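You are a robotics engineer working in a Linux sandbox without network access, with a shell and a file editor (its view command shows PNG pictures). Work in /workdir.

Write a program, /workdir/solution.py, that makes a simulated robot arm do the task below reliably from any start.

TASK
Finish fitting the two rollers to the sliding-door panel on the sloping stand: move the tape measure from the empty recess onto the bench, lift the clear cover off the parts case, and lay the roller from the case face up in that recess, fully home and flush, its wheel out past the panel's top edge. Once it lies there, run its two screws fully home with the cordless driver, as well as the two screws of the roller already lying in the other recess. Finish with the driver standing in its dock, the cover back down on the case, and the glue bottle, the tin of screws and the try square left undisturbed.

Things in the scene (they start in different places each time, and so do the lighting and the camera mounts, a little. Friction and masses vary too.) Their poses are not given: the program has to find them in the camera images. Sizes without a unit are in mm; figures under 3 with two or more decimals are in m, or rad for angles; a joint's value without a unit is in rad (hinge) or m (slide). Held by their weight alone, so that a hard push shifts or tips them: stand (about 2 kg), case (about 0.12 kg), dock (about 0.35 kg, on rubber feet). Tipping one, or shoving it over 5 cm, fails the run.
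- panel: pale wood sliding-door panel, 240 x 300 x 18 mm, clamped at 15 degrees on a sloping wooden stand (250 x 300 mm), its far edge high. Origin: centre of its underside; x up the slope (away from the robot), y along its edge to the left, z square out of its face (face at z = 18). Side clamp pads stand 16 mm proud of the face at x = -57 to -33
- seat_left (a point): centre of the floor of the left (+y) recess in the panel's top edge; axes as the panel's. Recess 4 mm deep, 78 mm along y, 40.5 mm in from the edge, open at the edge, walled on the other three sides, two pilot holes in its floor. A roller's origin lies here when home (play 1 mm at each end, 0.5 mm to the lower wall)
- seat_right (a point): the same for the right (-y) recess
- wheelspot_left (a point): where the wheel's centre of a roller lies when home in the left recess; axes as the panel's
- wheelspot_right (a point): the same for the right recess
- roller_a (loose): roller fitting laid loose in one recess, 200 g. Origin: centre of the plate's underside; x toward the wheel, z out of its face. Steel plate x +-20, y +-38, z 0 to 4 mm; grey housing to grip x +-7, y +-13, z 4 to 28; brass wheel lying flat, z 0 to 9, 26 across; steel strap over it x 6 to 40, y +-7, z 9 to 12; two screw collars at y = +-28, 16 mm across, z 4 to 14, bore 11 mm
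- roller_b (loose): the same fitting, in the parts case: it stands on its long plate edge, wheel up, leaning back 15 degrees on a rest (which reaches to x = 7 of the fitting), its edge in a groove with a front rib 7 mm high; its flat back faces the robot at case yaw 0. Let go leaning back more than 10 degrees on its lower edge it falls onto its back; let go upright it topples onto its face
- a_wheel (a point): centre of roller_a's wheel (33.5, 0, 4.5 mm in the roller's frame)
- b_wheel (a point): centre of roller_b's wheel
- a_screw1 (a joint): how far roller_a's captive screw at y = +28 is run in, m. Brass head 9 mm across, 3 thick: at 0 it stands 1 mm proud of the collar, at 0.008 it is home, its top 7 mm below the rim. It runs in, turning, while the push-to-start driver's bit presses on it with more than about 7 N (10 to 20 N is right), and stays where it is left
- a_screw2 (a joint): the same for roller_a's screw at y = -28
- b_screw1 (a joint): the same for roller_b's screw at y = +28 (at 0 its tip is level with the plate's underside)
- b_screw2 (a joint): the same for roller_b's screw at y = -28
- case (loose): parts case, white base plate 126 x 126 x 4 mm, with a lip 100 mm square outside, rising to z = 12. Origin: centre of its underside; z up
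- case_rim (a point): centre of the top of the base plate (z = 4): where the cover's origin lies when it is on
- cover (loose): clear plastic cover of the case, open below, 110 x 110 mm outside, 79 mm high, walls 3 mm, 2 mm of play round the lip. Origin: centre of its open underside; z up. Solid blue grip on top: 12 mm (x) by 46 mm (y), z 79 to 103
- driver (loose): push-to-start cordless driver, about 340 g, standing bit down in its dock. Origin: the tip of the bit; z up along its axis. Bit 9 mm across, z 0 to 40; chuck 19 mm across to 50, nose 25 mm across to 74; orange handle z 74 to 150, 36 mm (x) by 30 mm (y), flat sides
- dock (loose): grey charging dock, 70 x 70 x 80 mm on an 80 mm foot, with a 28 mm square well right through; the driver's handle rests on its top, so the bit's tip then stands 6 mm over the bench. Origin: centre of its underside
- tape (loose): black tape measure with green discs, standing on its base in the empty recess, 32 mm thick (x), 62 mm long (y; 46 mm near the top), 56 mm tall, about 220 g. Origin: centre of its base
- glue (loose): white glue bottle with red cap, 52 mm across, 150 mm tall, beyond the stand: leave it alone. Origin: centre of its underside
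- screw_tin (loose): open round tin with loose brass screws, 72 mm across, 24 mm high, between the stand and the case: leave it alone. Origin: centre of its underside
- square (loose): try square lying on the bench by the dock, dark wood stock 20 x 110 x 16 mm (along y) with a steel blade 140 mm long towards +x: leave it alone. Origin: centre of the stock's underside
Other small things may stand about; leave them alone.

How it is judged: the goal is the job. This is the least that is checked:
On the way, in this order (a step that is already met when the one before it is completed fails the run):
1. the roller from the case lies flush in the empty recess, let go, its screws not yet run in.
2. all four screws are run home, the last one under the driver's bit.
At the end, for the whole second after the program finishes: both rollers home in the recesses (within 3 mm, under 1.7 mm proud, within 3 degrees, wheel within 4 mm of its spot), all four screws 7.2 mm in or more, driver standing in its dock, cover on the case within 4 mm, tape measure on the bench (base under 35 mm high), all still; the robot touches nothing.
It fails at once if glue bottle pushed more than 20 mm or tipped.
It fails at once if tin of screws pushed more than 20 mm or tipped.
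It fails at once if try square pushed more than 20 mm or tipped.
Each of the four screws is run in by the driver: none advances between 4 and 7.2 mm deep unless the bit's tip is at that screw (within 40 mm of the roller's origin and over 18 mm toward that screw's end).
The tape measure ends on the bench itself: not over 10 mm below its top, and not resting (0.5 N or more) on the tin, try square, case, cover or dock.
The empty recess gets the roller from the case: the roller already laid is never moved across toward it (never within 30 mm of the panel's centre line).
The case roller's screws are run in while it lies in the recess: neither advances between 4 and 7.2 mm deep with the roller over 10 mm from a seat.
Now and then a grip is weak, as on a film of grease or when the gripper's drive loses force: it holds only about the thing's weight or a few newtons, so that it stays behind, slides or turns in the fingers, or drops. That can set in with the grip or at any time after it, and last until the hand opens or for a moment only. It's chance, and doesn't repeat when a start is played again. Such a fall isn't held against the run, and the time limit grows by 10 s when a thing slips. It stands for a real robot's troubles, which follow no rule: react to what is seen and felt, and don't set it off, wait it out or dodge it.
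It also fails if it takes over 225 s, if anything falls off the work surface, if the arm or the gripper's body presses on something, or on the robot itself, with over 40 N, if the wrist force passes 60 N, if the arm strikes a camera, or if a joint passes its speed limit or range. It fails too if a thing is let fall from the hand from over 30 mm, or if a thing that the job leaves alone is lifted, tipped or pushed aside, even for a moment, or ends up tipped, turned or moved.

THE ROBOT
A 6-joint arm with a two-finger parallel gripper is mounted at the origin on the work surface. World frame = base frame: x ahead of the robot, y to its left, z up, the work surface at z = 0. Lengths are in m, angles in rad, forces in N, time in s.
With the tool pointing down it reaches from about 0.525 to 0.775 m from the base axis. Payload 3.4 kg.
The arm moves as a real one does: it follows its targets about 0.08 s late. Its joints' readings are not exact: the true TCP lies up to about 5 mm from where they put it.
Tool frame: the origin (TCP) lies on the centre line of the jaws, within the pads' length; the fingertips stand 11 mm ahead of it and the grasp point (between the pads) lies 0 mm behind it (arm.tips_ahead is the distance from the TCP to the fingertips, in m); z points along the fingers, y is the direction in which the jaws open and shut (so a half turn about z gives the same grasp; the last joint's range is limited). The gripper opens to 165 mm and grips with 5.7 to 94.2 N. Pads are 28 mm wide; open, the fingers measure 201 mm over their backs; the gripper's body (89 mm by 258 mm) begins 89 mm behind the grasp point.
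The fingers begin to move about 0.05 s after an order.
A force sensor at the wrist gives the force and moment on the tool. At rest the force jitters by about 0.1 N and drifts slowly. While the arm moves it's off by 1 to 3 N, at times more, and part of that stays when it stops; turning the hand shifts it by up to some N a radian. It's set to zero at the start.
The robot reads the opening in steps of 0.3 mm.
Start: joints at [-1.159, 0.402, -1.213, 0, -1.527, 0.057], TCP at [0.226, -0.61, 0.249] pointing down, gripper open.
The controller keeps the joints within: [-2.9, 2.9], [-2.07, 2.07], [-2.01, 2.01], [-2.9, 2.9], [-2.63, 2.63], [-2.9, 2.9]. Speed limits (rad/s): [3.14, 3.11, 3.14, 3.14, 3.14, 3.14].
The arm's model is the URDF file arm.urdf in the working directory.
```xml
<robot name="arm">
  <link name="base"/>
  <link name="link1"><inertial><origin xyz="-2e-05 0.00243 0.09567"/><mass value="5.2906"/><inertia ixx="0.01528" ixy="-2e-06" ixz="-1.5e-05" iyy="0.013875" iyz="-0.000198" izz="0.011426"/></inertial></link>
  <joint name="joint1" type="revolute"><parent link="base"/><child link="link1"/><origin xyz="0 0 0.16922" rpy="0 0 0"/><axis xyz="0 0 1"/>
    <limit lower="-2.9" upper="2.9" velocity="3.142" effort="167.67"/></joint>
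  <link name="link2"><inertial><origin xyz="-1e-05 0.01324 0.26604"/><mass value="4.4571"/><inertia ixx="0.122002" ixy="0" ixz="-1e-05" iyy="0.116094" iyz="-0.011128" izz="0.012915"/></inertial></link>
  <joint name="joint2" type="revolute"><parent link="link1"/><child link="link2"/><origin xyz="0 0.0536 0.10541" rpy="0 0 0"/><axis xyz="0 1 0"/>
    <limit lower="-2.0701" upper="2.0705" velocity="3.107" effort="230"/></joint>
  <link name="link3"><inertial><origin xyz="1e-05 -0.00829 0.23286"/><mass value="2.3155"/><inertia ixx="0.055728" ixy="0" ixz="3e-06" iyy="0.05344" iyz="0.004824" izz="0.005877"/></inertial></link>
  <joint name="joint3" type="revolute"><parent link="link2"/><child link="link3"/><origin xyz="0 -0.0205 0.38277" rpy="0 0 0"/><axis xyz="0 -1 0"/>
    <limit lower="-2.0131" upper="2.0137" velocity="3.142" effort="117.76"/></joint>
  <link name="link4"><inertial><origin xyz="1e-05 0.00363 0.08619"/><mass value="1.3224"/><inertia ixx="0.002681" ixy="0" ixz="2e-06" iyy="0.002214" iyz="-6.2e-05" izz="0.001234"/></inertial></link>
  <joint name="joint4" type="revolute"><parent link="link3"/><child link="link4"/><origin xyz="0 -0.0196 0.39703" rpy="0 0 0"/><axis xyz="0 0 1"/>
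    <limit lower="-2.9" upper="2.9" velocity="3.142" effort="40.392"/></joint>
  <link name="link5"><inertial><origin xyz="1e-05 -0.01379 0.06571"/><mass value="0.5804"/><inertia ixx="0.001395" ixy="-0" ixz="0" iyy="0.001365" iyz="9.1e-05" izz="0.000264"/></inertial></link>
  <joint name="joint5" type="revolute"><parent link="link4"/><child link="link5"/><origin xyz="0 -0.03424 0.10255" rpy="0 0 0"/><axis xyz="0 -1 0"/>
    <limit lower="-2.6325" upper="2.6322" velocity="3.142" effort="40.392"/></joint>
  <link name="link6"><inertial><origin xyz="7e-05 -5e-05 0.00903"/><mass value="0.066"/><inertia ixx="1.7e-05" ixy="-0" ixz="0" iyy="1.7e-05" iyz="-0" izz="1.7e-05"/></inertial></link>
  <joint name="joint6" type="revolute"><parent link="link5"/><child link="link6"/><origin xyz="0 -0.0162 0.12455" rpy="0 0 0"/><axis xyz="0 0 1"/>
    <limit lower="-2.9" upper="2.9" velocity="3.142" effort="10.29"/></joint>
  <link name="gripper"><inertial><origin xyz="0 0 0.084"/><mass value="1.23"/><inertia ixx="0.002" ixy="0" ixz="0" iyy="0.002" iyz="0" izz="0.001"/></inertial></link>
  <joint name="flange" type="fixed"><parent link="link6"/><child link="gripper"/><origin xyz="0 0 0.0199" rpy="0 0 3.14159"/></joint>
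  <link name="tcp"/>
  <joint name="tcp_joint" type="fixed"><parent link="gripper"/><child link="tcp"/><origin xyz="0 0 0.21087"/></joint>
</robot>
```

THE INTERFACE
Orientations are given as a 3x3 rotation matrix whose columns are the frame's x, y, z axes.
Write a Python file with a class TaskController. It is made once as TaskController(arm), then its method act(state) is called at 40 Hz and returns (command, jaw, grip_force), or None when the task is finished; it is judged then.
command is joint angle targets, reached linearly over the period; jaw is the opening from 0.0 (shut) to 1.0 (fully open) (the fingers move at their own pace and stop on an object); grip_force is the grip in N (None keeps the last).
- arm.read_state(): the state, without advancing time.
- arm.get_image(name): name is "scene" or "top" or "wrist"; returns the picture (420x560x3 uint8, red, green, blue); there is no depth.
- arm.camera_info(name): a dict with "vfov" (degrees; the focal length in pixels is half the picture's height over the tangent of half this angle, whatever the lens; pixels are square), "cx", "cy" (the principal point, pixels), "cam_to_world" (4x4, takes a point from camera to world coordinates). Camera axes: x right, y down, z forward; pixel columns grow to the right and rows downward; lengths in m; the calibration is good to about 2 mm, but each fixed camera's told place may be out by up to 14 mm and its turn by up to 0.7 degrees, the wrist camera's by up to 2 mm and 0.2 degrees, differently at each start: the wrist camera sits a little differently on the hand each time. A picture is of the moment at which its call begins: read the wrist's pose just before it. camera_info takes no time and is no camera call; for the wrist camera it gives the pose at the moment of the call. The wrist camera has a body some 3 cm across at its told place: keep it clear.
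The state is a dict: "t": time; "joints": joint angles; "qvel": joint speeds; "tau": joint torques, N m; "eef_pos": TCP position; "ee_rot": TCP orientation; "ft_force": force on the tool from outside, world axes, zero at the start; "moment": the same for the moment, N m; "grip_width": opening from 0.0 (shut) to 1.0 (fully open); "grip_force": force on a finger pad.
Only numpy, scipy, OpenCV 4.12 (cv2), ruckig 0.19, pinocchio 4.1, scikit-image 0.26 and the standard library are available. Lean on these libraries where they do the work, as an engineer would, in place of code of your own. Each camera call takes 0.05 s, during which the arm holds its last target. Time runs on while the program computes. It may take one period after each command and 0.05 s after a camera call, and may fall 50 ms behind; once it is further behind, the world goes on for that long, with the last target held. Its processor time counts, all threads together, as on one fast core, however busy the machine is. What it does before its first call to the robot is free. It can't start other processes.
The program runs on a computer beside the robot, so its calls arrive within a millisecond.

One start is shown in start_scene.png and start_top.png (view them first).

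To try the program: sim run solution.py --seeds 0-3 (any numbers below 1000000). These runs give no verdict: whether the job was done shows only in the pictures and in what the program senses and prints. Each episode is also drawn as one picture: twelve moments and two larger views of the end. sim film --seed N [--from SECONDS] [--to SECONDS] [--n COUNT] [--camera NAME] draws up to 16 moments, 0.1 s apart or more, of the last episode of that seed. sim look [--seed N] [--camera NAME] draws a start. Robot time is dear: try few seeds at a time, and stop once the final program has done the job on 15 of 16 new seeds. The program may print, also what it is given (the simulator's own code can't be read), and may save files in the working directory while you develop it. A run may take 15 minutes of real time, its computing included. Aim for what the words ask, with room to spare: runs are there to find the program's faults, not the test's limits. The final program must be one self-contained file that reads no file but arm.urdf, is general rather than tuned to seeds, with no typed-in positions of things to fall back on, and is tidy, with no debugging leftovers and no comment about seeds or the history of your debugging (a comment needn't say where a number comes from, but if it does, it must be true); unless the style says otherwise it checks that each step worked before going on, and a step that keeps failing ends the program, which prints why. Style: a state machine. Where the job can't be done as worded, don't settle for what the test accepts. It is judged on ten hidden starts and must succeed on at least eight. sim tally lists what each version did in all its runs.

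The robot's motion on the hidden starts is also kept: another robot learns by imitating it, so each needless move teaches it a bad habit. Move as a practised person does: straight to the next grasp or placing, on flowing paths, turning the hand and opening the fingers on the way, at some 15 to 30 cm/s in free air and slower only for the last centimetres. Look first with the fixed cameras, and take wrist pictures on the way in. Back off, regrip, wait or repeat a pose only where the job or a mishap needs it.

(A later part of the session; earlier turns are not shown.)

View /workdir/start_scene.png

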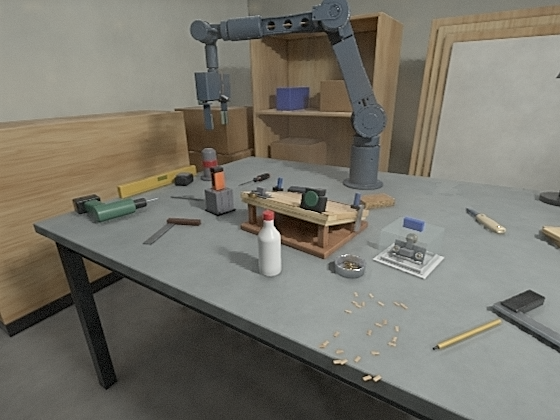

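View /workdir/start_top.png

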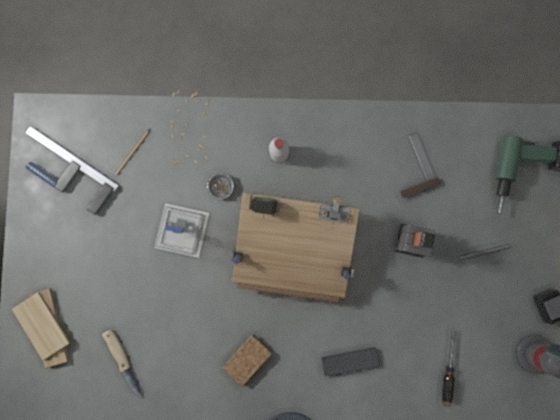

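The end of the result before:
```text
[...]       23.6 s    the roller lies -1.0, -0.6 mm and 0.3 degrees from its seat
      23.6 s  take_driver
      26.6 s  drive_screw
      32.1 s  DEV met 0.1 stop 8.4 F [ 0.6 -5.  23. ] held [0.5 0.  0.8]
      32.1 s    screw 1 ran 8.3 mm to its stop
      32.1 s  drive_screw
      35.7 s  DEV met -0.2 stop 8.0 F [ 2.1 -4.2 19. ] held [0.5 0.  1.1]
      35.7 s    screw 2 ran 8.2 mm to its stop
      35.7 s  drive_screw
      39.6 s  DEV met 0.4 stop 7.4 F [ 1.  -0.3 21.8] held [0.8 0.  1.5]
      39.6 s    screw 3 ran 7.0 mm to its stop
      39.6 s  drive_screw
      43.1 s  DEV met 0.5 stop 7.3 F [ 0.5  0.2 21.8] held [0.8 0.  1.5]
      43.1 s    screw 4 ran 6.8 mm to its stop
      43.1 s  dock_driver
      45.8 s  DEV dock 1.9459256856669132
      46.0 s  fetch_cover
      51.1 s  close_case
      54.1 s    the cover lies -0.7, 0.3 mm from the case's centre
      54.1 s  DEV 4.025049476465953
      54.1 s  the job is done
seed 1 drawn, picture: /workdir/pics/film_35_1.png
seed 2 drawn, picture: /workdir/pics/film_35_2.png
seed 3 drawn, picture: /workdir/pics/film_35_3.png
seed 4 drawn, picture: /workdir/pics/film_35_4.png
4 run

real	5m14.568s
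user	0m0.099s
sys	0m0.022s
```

```bash
cd /workdir; python3 rev.py 504470 t 25.5 28; cp m.png m0.png;python3 rev.py 522913 t 15.5 18; python3 -c "
import cv2,numpy as np
cv2.imwrite('m0.png',cv2.resize(np.hstack([cv2.imread('m0.png'),cv2.imread('m.png')]),None,fx=.55,fy=.7,interpolation=cv2.INTER_AREA))
cv2.imwrite('m2.png',np.vstack([cv2.imread(f'pics/film_35_{i}.png')[450:] for i in (1,2,3)]))"; python3 rev.py 535012 t 19 43; cp m.png m1.png; python3 rev.py 535012 f $(seq 4 33)
```

View /workdir/m0.png

View /workdir/m1.png

View /workdir/m2.png

View /workdir/m.png

```text
4 v2 t2.6 other 0.73 [602.7 -44.5 117. ] [  0.3 -14.8   1. ] d [-0.6 -1.2  1.2] [ 0.3  0.2 -0.4]
5 v2 t2.6 ROLLER 0.74 [582.6  45.1 108.3] [  0.3 -14.8   1.1] d [-0.8 -0.1 -0. ] [-0.  0.  0.]
6 v2 t2.6 TAPE 0.6 [ 586.6 -135.1  107.5] [  0.  -14.8   2.3] d [-0.3  0.4  0. ] [-0.  -0.   1.2]
7 v3 t8.8 CLOSED_CASE 0.86 [547.3 330.5  -1.6] [0.  0.  6.6] d [-0.5 -0.5 -1.6] [ 0.   0.  -0.1]
8 v3 t8.8 CASE 1.0 [547.2 330.7  -1.5] [0.  0.  6.5] d [-0.1  0.2  0.1] [ 0.  0. -0.]
9 v3 t8.8 COVER_GRIP 0.86 [548.1 330.2   2.5] [0.  0.  6.5] d [ 0.2  0.1 -0. ] [-0.  0. -0.]
10 v4 t15.2 CASE 1.0 [547.3 331.5   0.8] [0.  0.  6.6] d [0.2 0.1 2.3] [-0.   0.   0.1]
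11 v4 t15.2 ROLLER 0.7 [549.2 331.8  24.8] [  -0.6  -75.5 -173.4] d [ 0.  -0.1 -0.1] [-0.6 -0.5  0. ]
12 v5 t19.6 ROLLER 0.68 [ 581.9 -134.9  129.2] [  0.5 -14.7   0.8] d [ 0.  -0.  -0.2] [ 0.1  0.1 -0.2]
13 v5 t19.6 RECESS 0.7 [ 588.6 -136.3  109.9] [  0.2 -14.8   1. ] d [ 3.  -0.5  1.6] [-0.1  0.  -0.1]
14 v6 t23.4 PANEL 0.84 [604.1 -44.3 117.4] [  0.4 -14.8   0.8] d [ 1.5  0.2 -0. ] [ 0.  -0.  -0.2]
15 v6 t23.4 ROLLER 0.75 [ 586.4 -135.3  108.6] [ -0.4 -14.6   1.2] d [ 0.  -0.1  0.8] [-0.7  0.2  0.4]
16 v7 t24.4 DOCK 0.85 [ 596.6 -339.5   -3.4] [ 0.  -0.  13.5] d [-0.4 -0.2 -3.4] [ 0.  0. -1.]
17 v7 t24.4 HANDLE 0.65 [ 596.9 -341.2    2.6] [ 0.  -0.  15.6] d [0.6 0.1 0. ] [-0.  -0.  -1.9]
18 v8 t28.5 DRIVER 0.62 [569.7  70.4 146.1] [  0.4 -14.7   0.8] d [0.3 0.  1.4] [-0.   0.2  0. ]
19 v8 t28.5 ROLLER 0.76 [581.5  43.8 108.3] [  0.5 -14.8   0.2] d [-0.3  0.2  0. ] [ 0.   0.  -0.8]
20 v9 t32.3 DRIVER 0.6 [568.8  14.5 144.8] [  0.6 -14.7   0.2] d [0.3 0.  0.9] [-0.   0.2  0. ]
21 v9 t32.3 ROLLER 0.72 [581.9  44.5 108.2] [  0.5 -14.8   0.3] d [-0.4 -0.   0. ] [0.  0.  0.1]
22 v10 t36.3 DRIVER 0.67 [ 572.5 -107.6  143.7] [  0.4 -14.7   0.9] d [-0.   0.   0.5] [-0.   0.1  0. ]
23 v10 t36.3 ROLLER 0.73 [ 585.7 -135.3  107.6] [  0.4 -14.8   0.7] d [-0.2  0.1 -0. ] [-0.   0.  -0.1]
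24 v11 t39.9 DRIVER 0.64 [ 574.1 -164.9  144.4] [  0.3 -14.9   0.8] d [0.4 0.  0.1] [-0.   0.1  0. ]
25 v11 t39.9 ROLLER 0.63 [ 586.2 -134.9  107.5] [  0.3 -14.8   1. ] d [-0.2 -0.4  0. ] [-0.   0.   0.3]
26 v12 t44.2 DRIVER 0.67 [ 595.7 -339.4  101.5] [ 0.1  0.1 15.6] d [0.1 0.  0.3] [-0. -0.  0.]
27 v12 t44.2 DOCK 0.78 [ 596.3 -339.4   -3.4] [-0.  -0.  13.4] d [-0.2  0.2 -0. ] [-0.  -0.  -0.1]
28 v13 t49.4 COVER_GRIP 0.77 [494.9 494.3  -0. ] [-0.  -0.   6.9] d [-0.   0.1 -0. ] [-0.   0.   0.1]
29 v14 t51.9 CASE 0.84 [547.  330.8  -1.5] [0.  0.  6.5] d [-0.2  0.2  0. ] [0. 0. 0.]
30 v15 t53.9 CASE 1.0 [547.1 330.8  -1.5] [0.  0.  6.5] d [ 0.1  0.  -0. ] [ 0.  0. -0.]
31 v15 t53.9 COVER_GRIP 0.78 [547.3 330.4   2.5] [0.  0.  6.6] d [ 0.2  0.1 -0. ] [-0.   0.   0.1]
```

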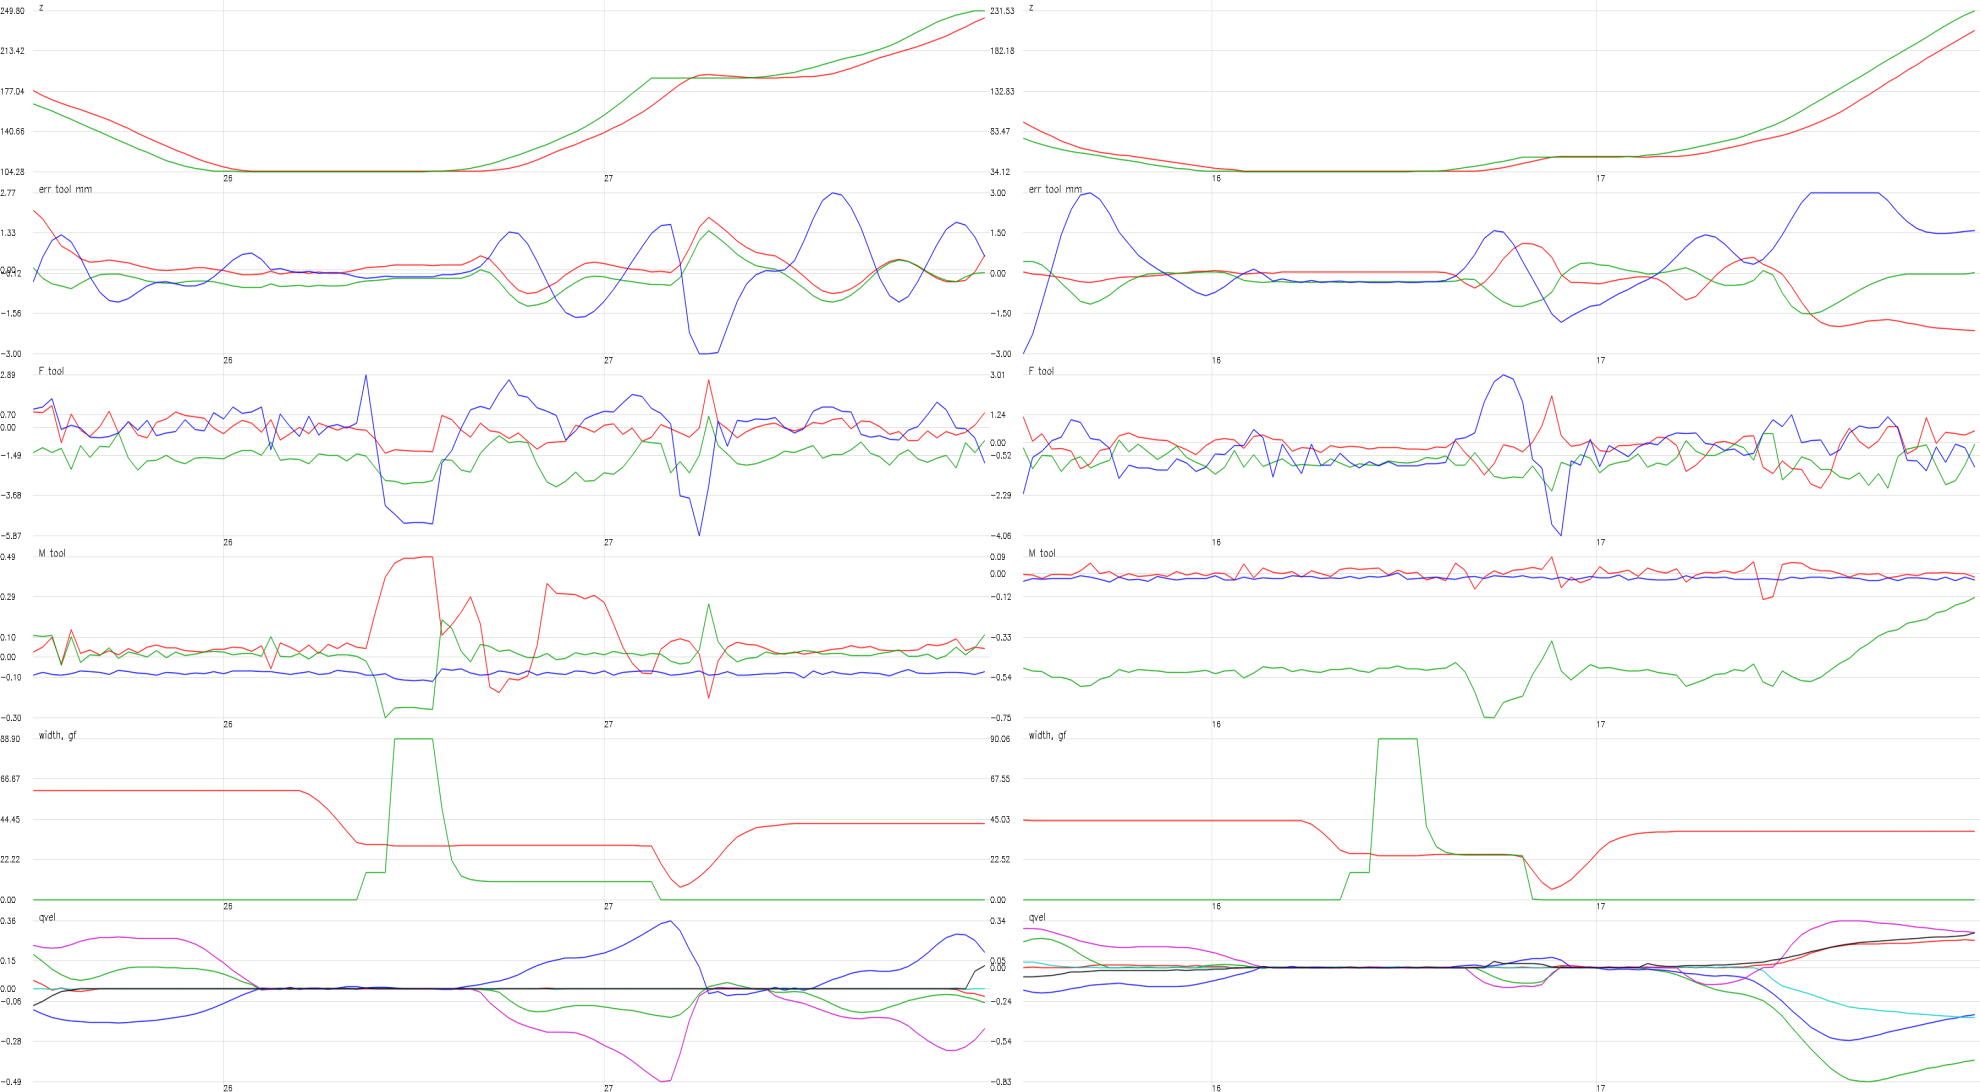

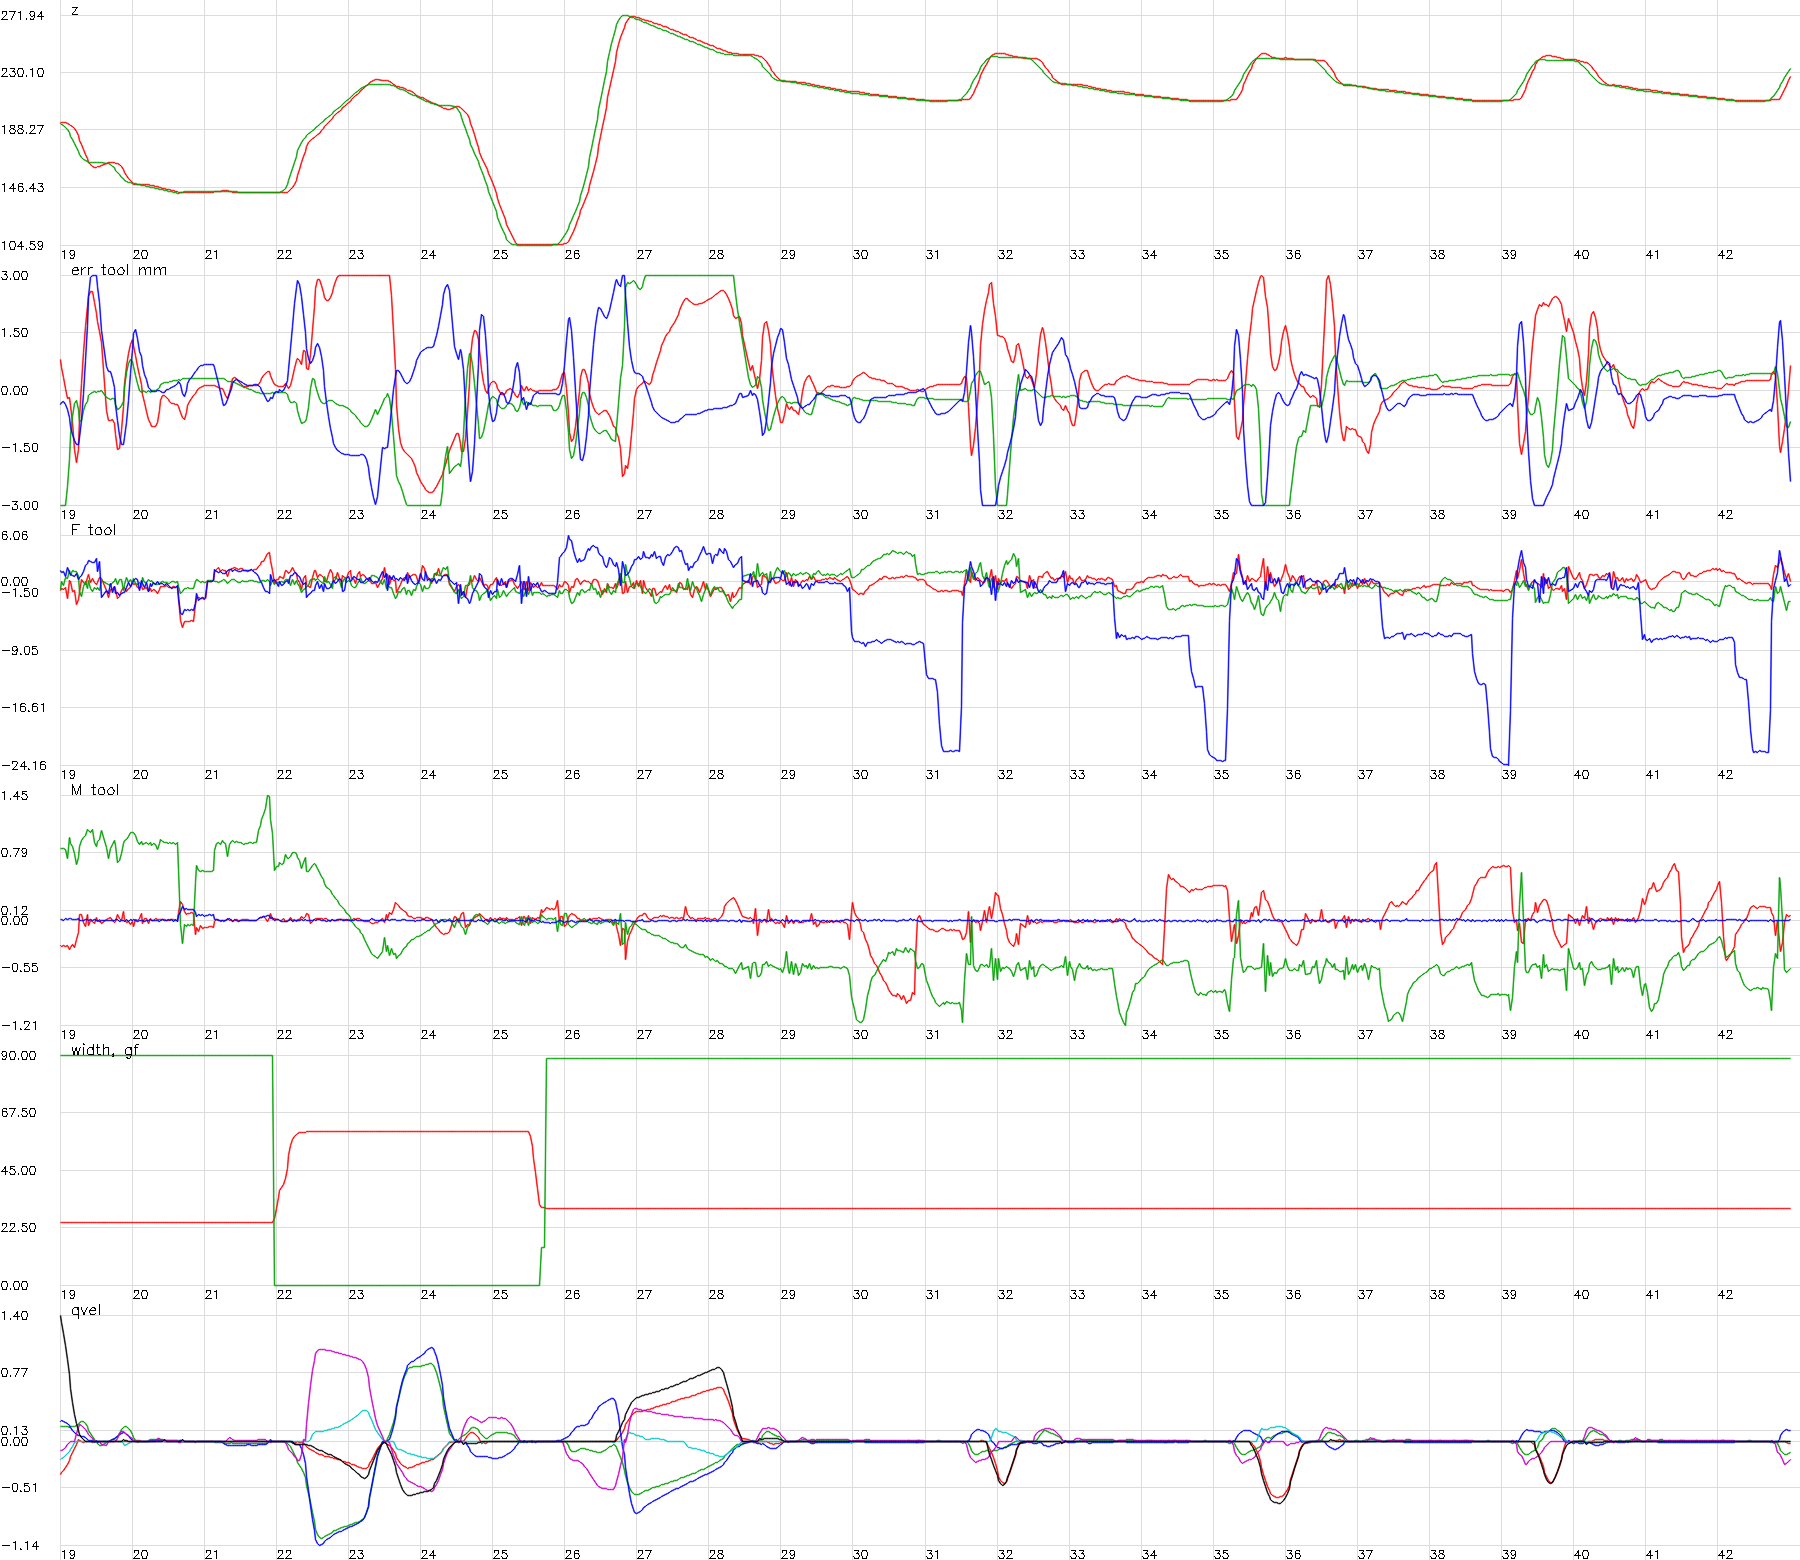

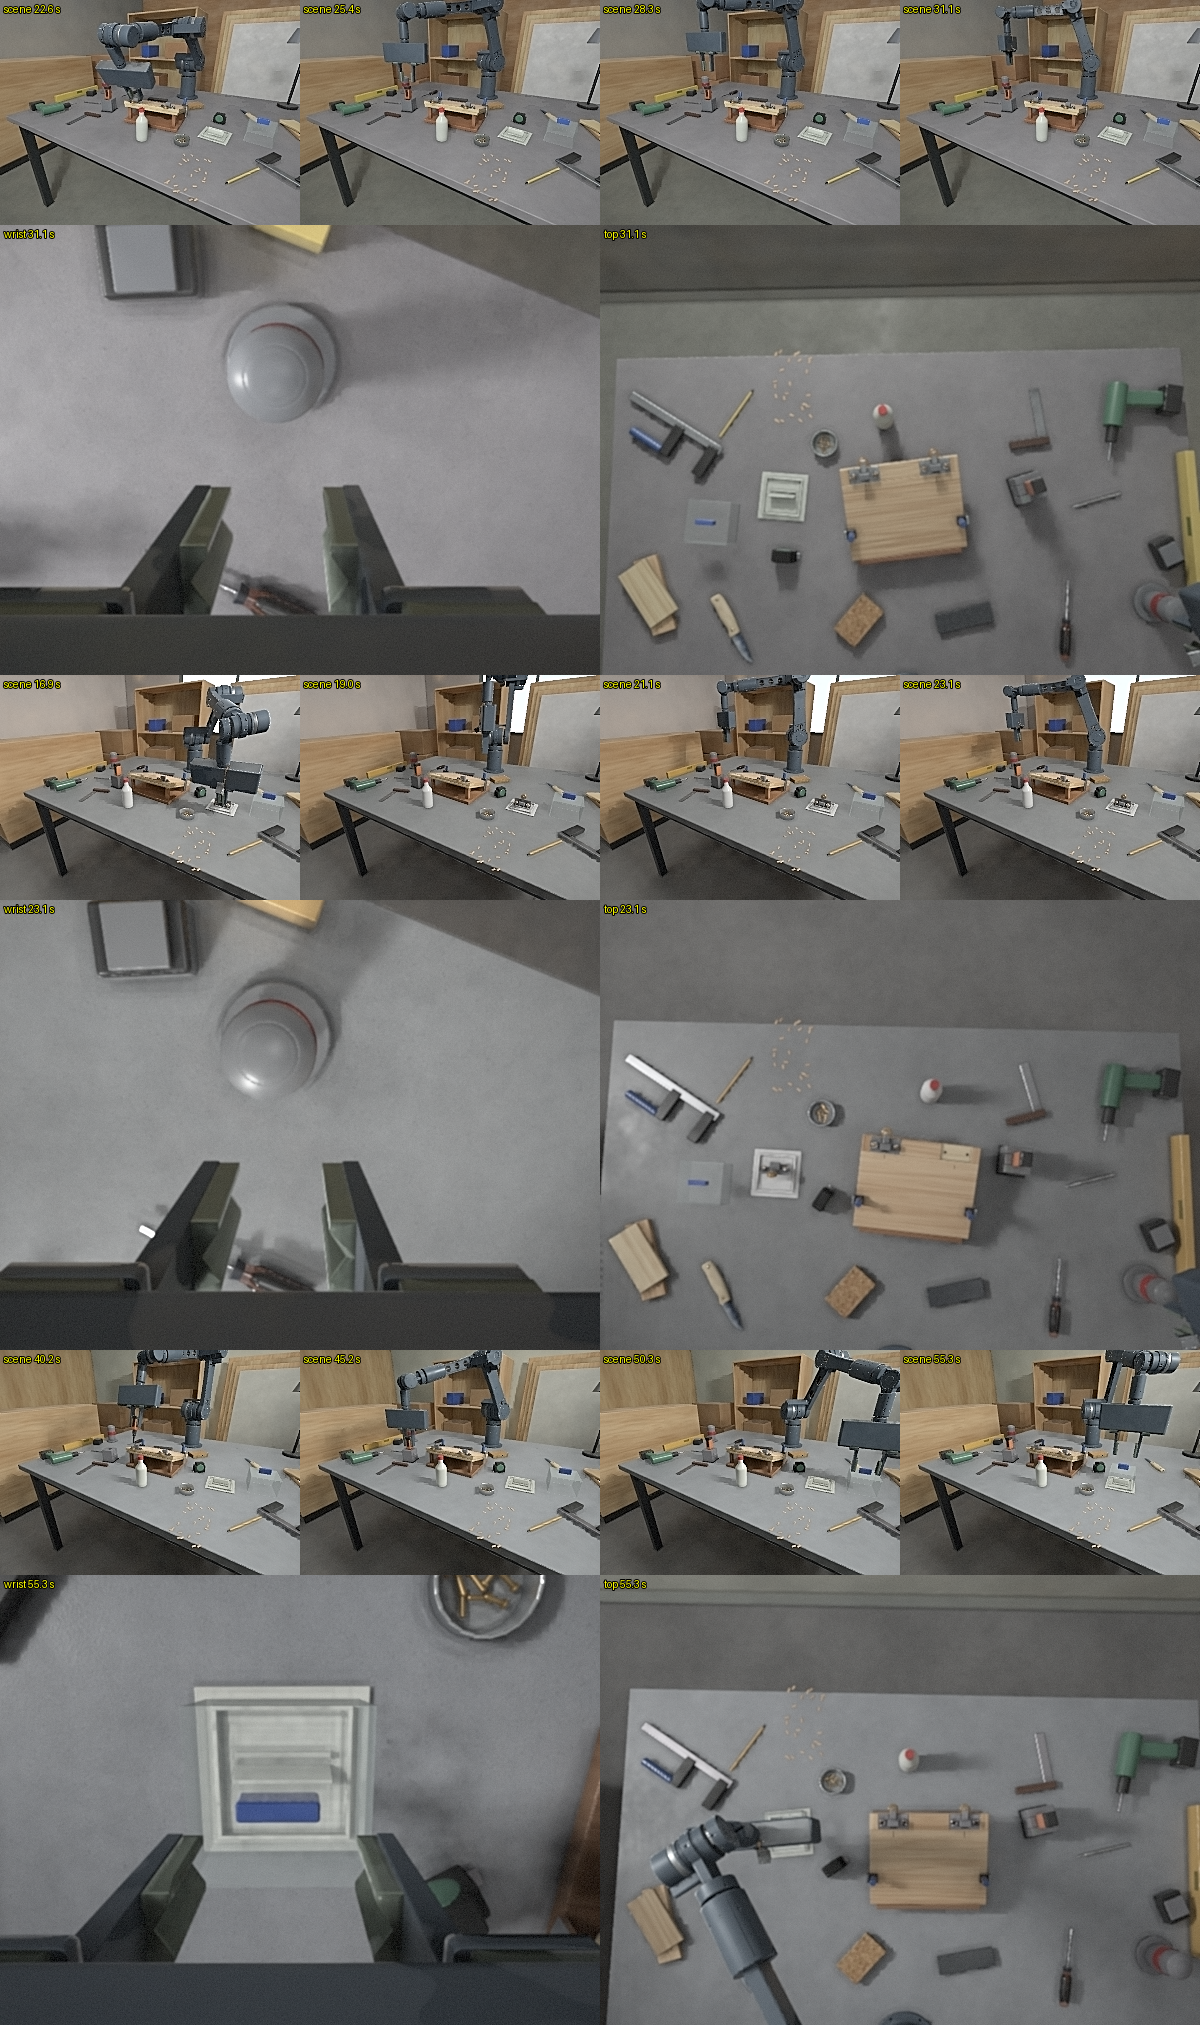

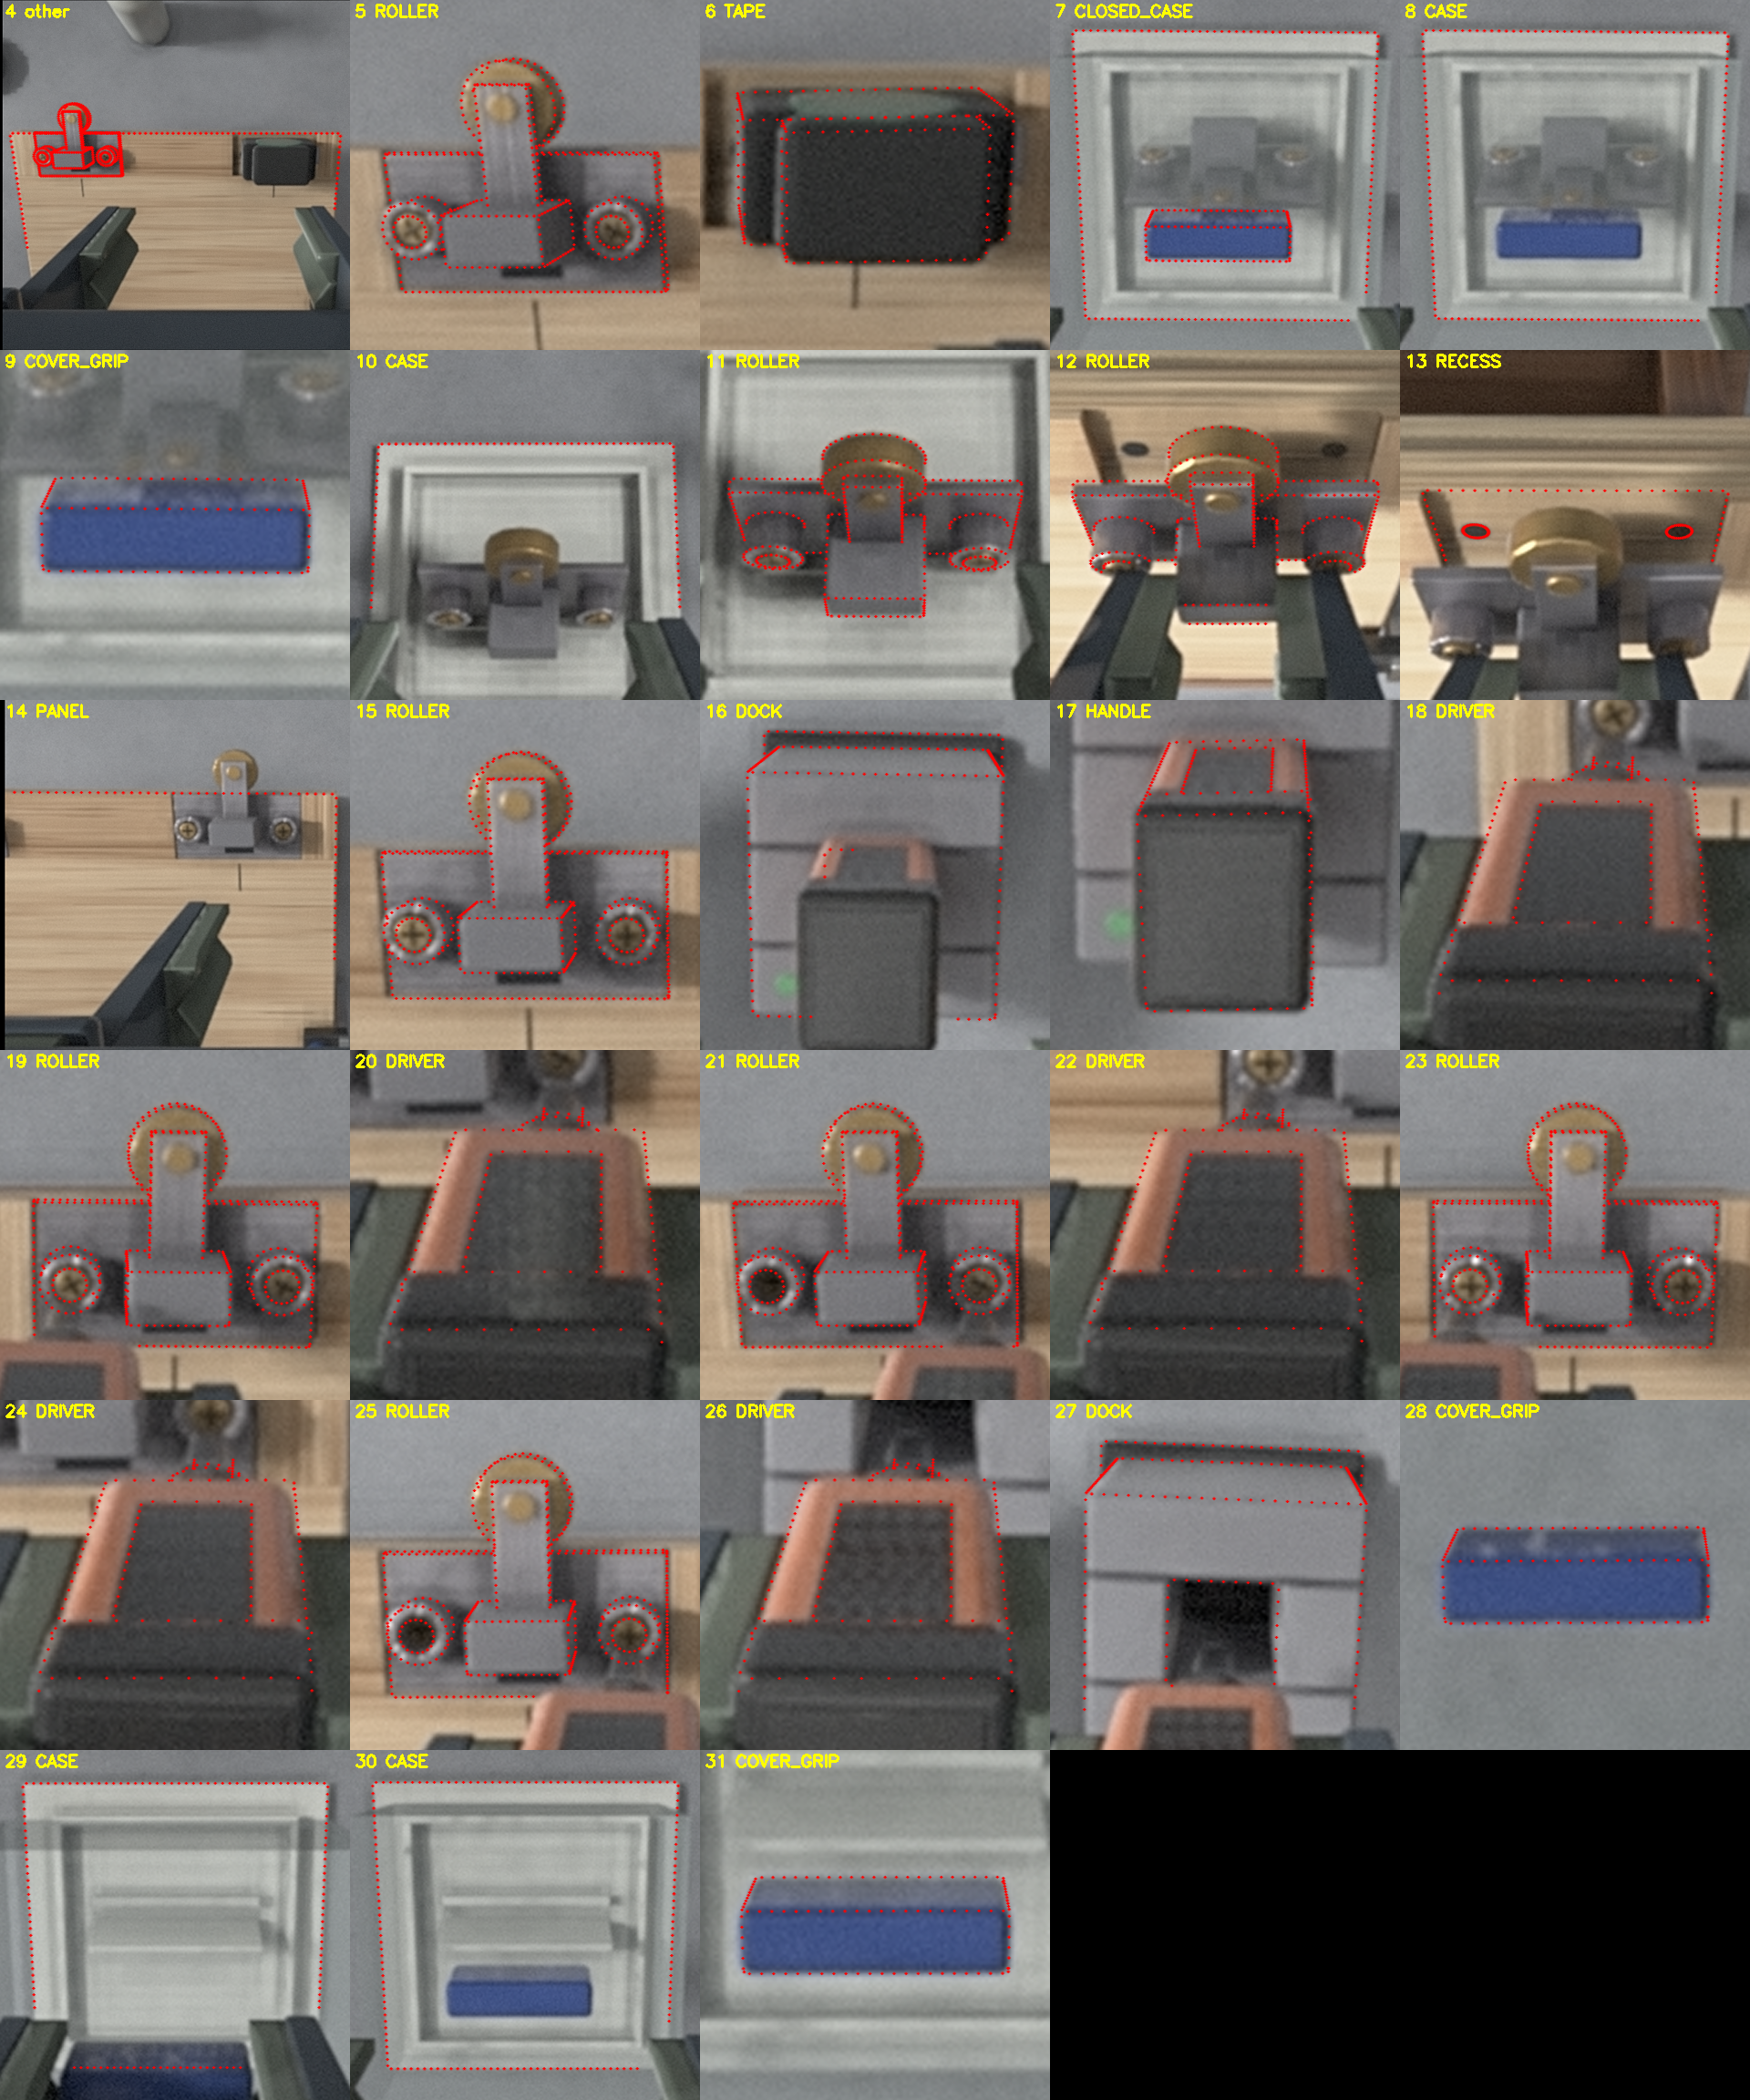

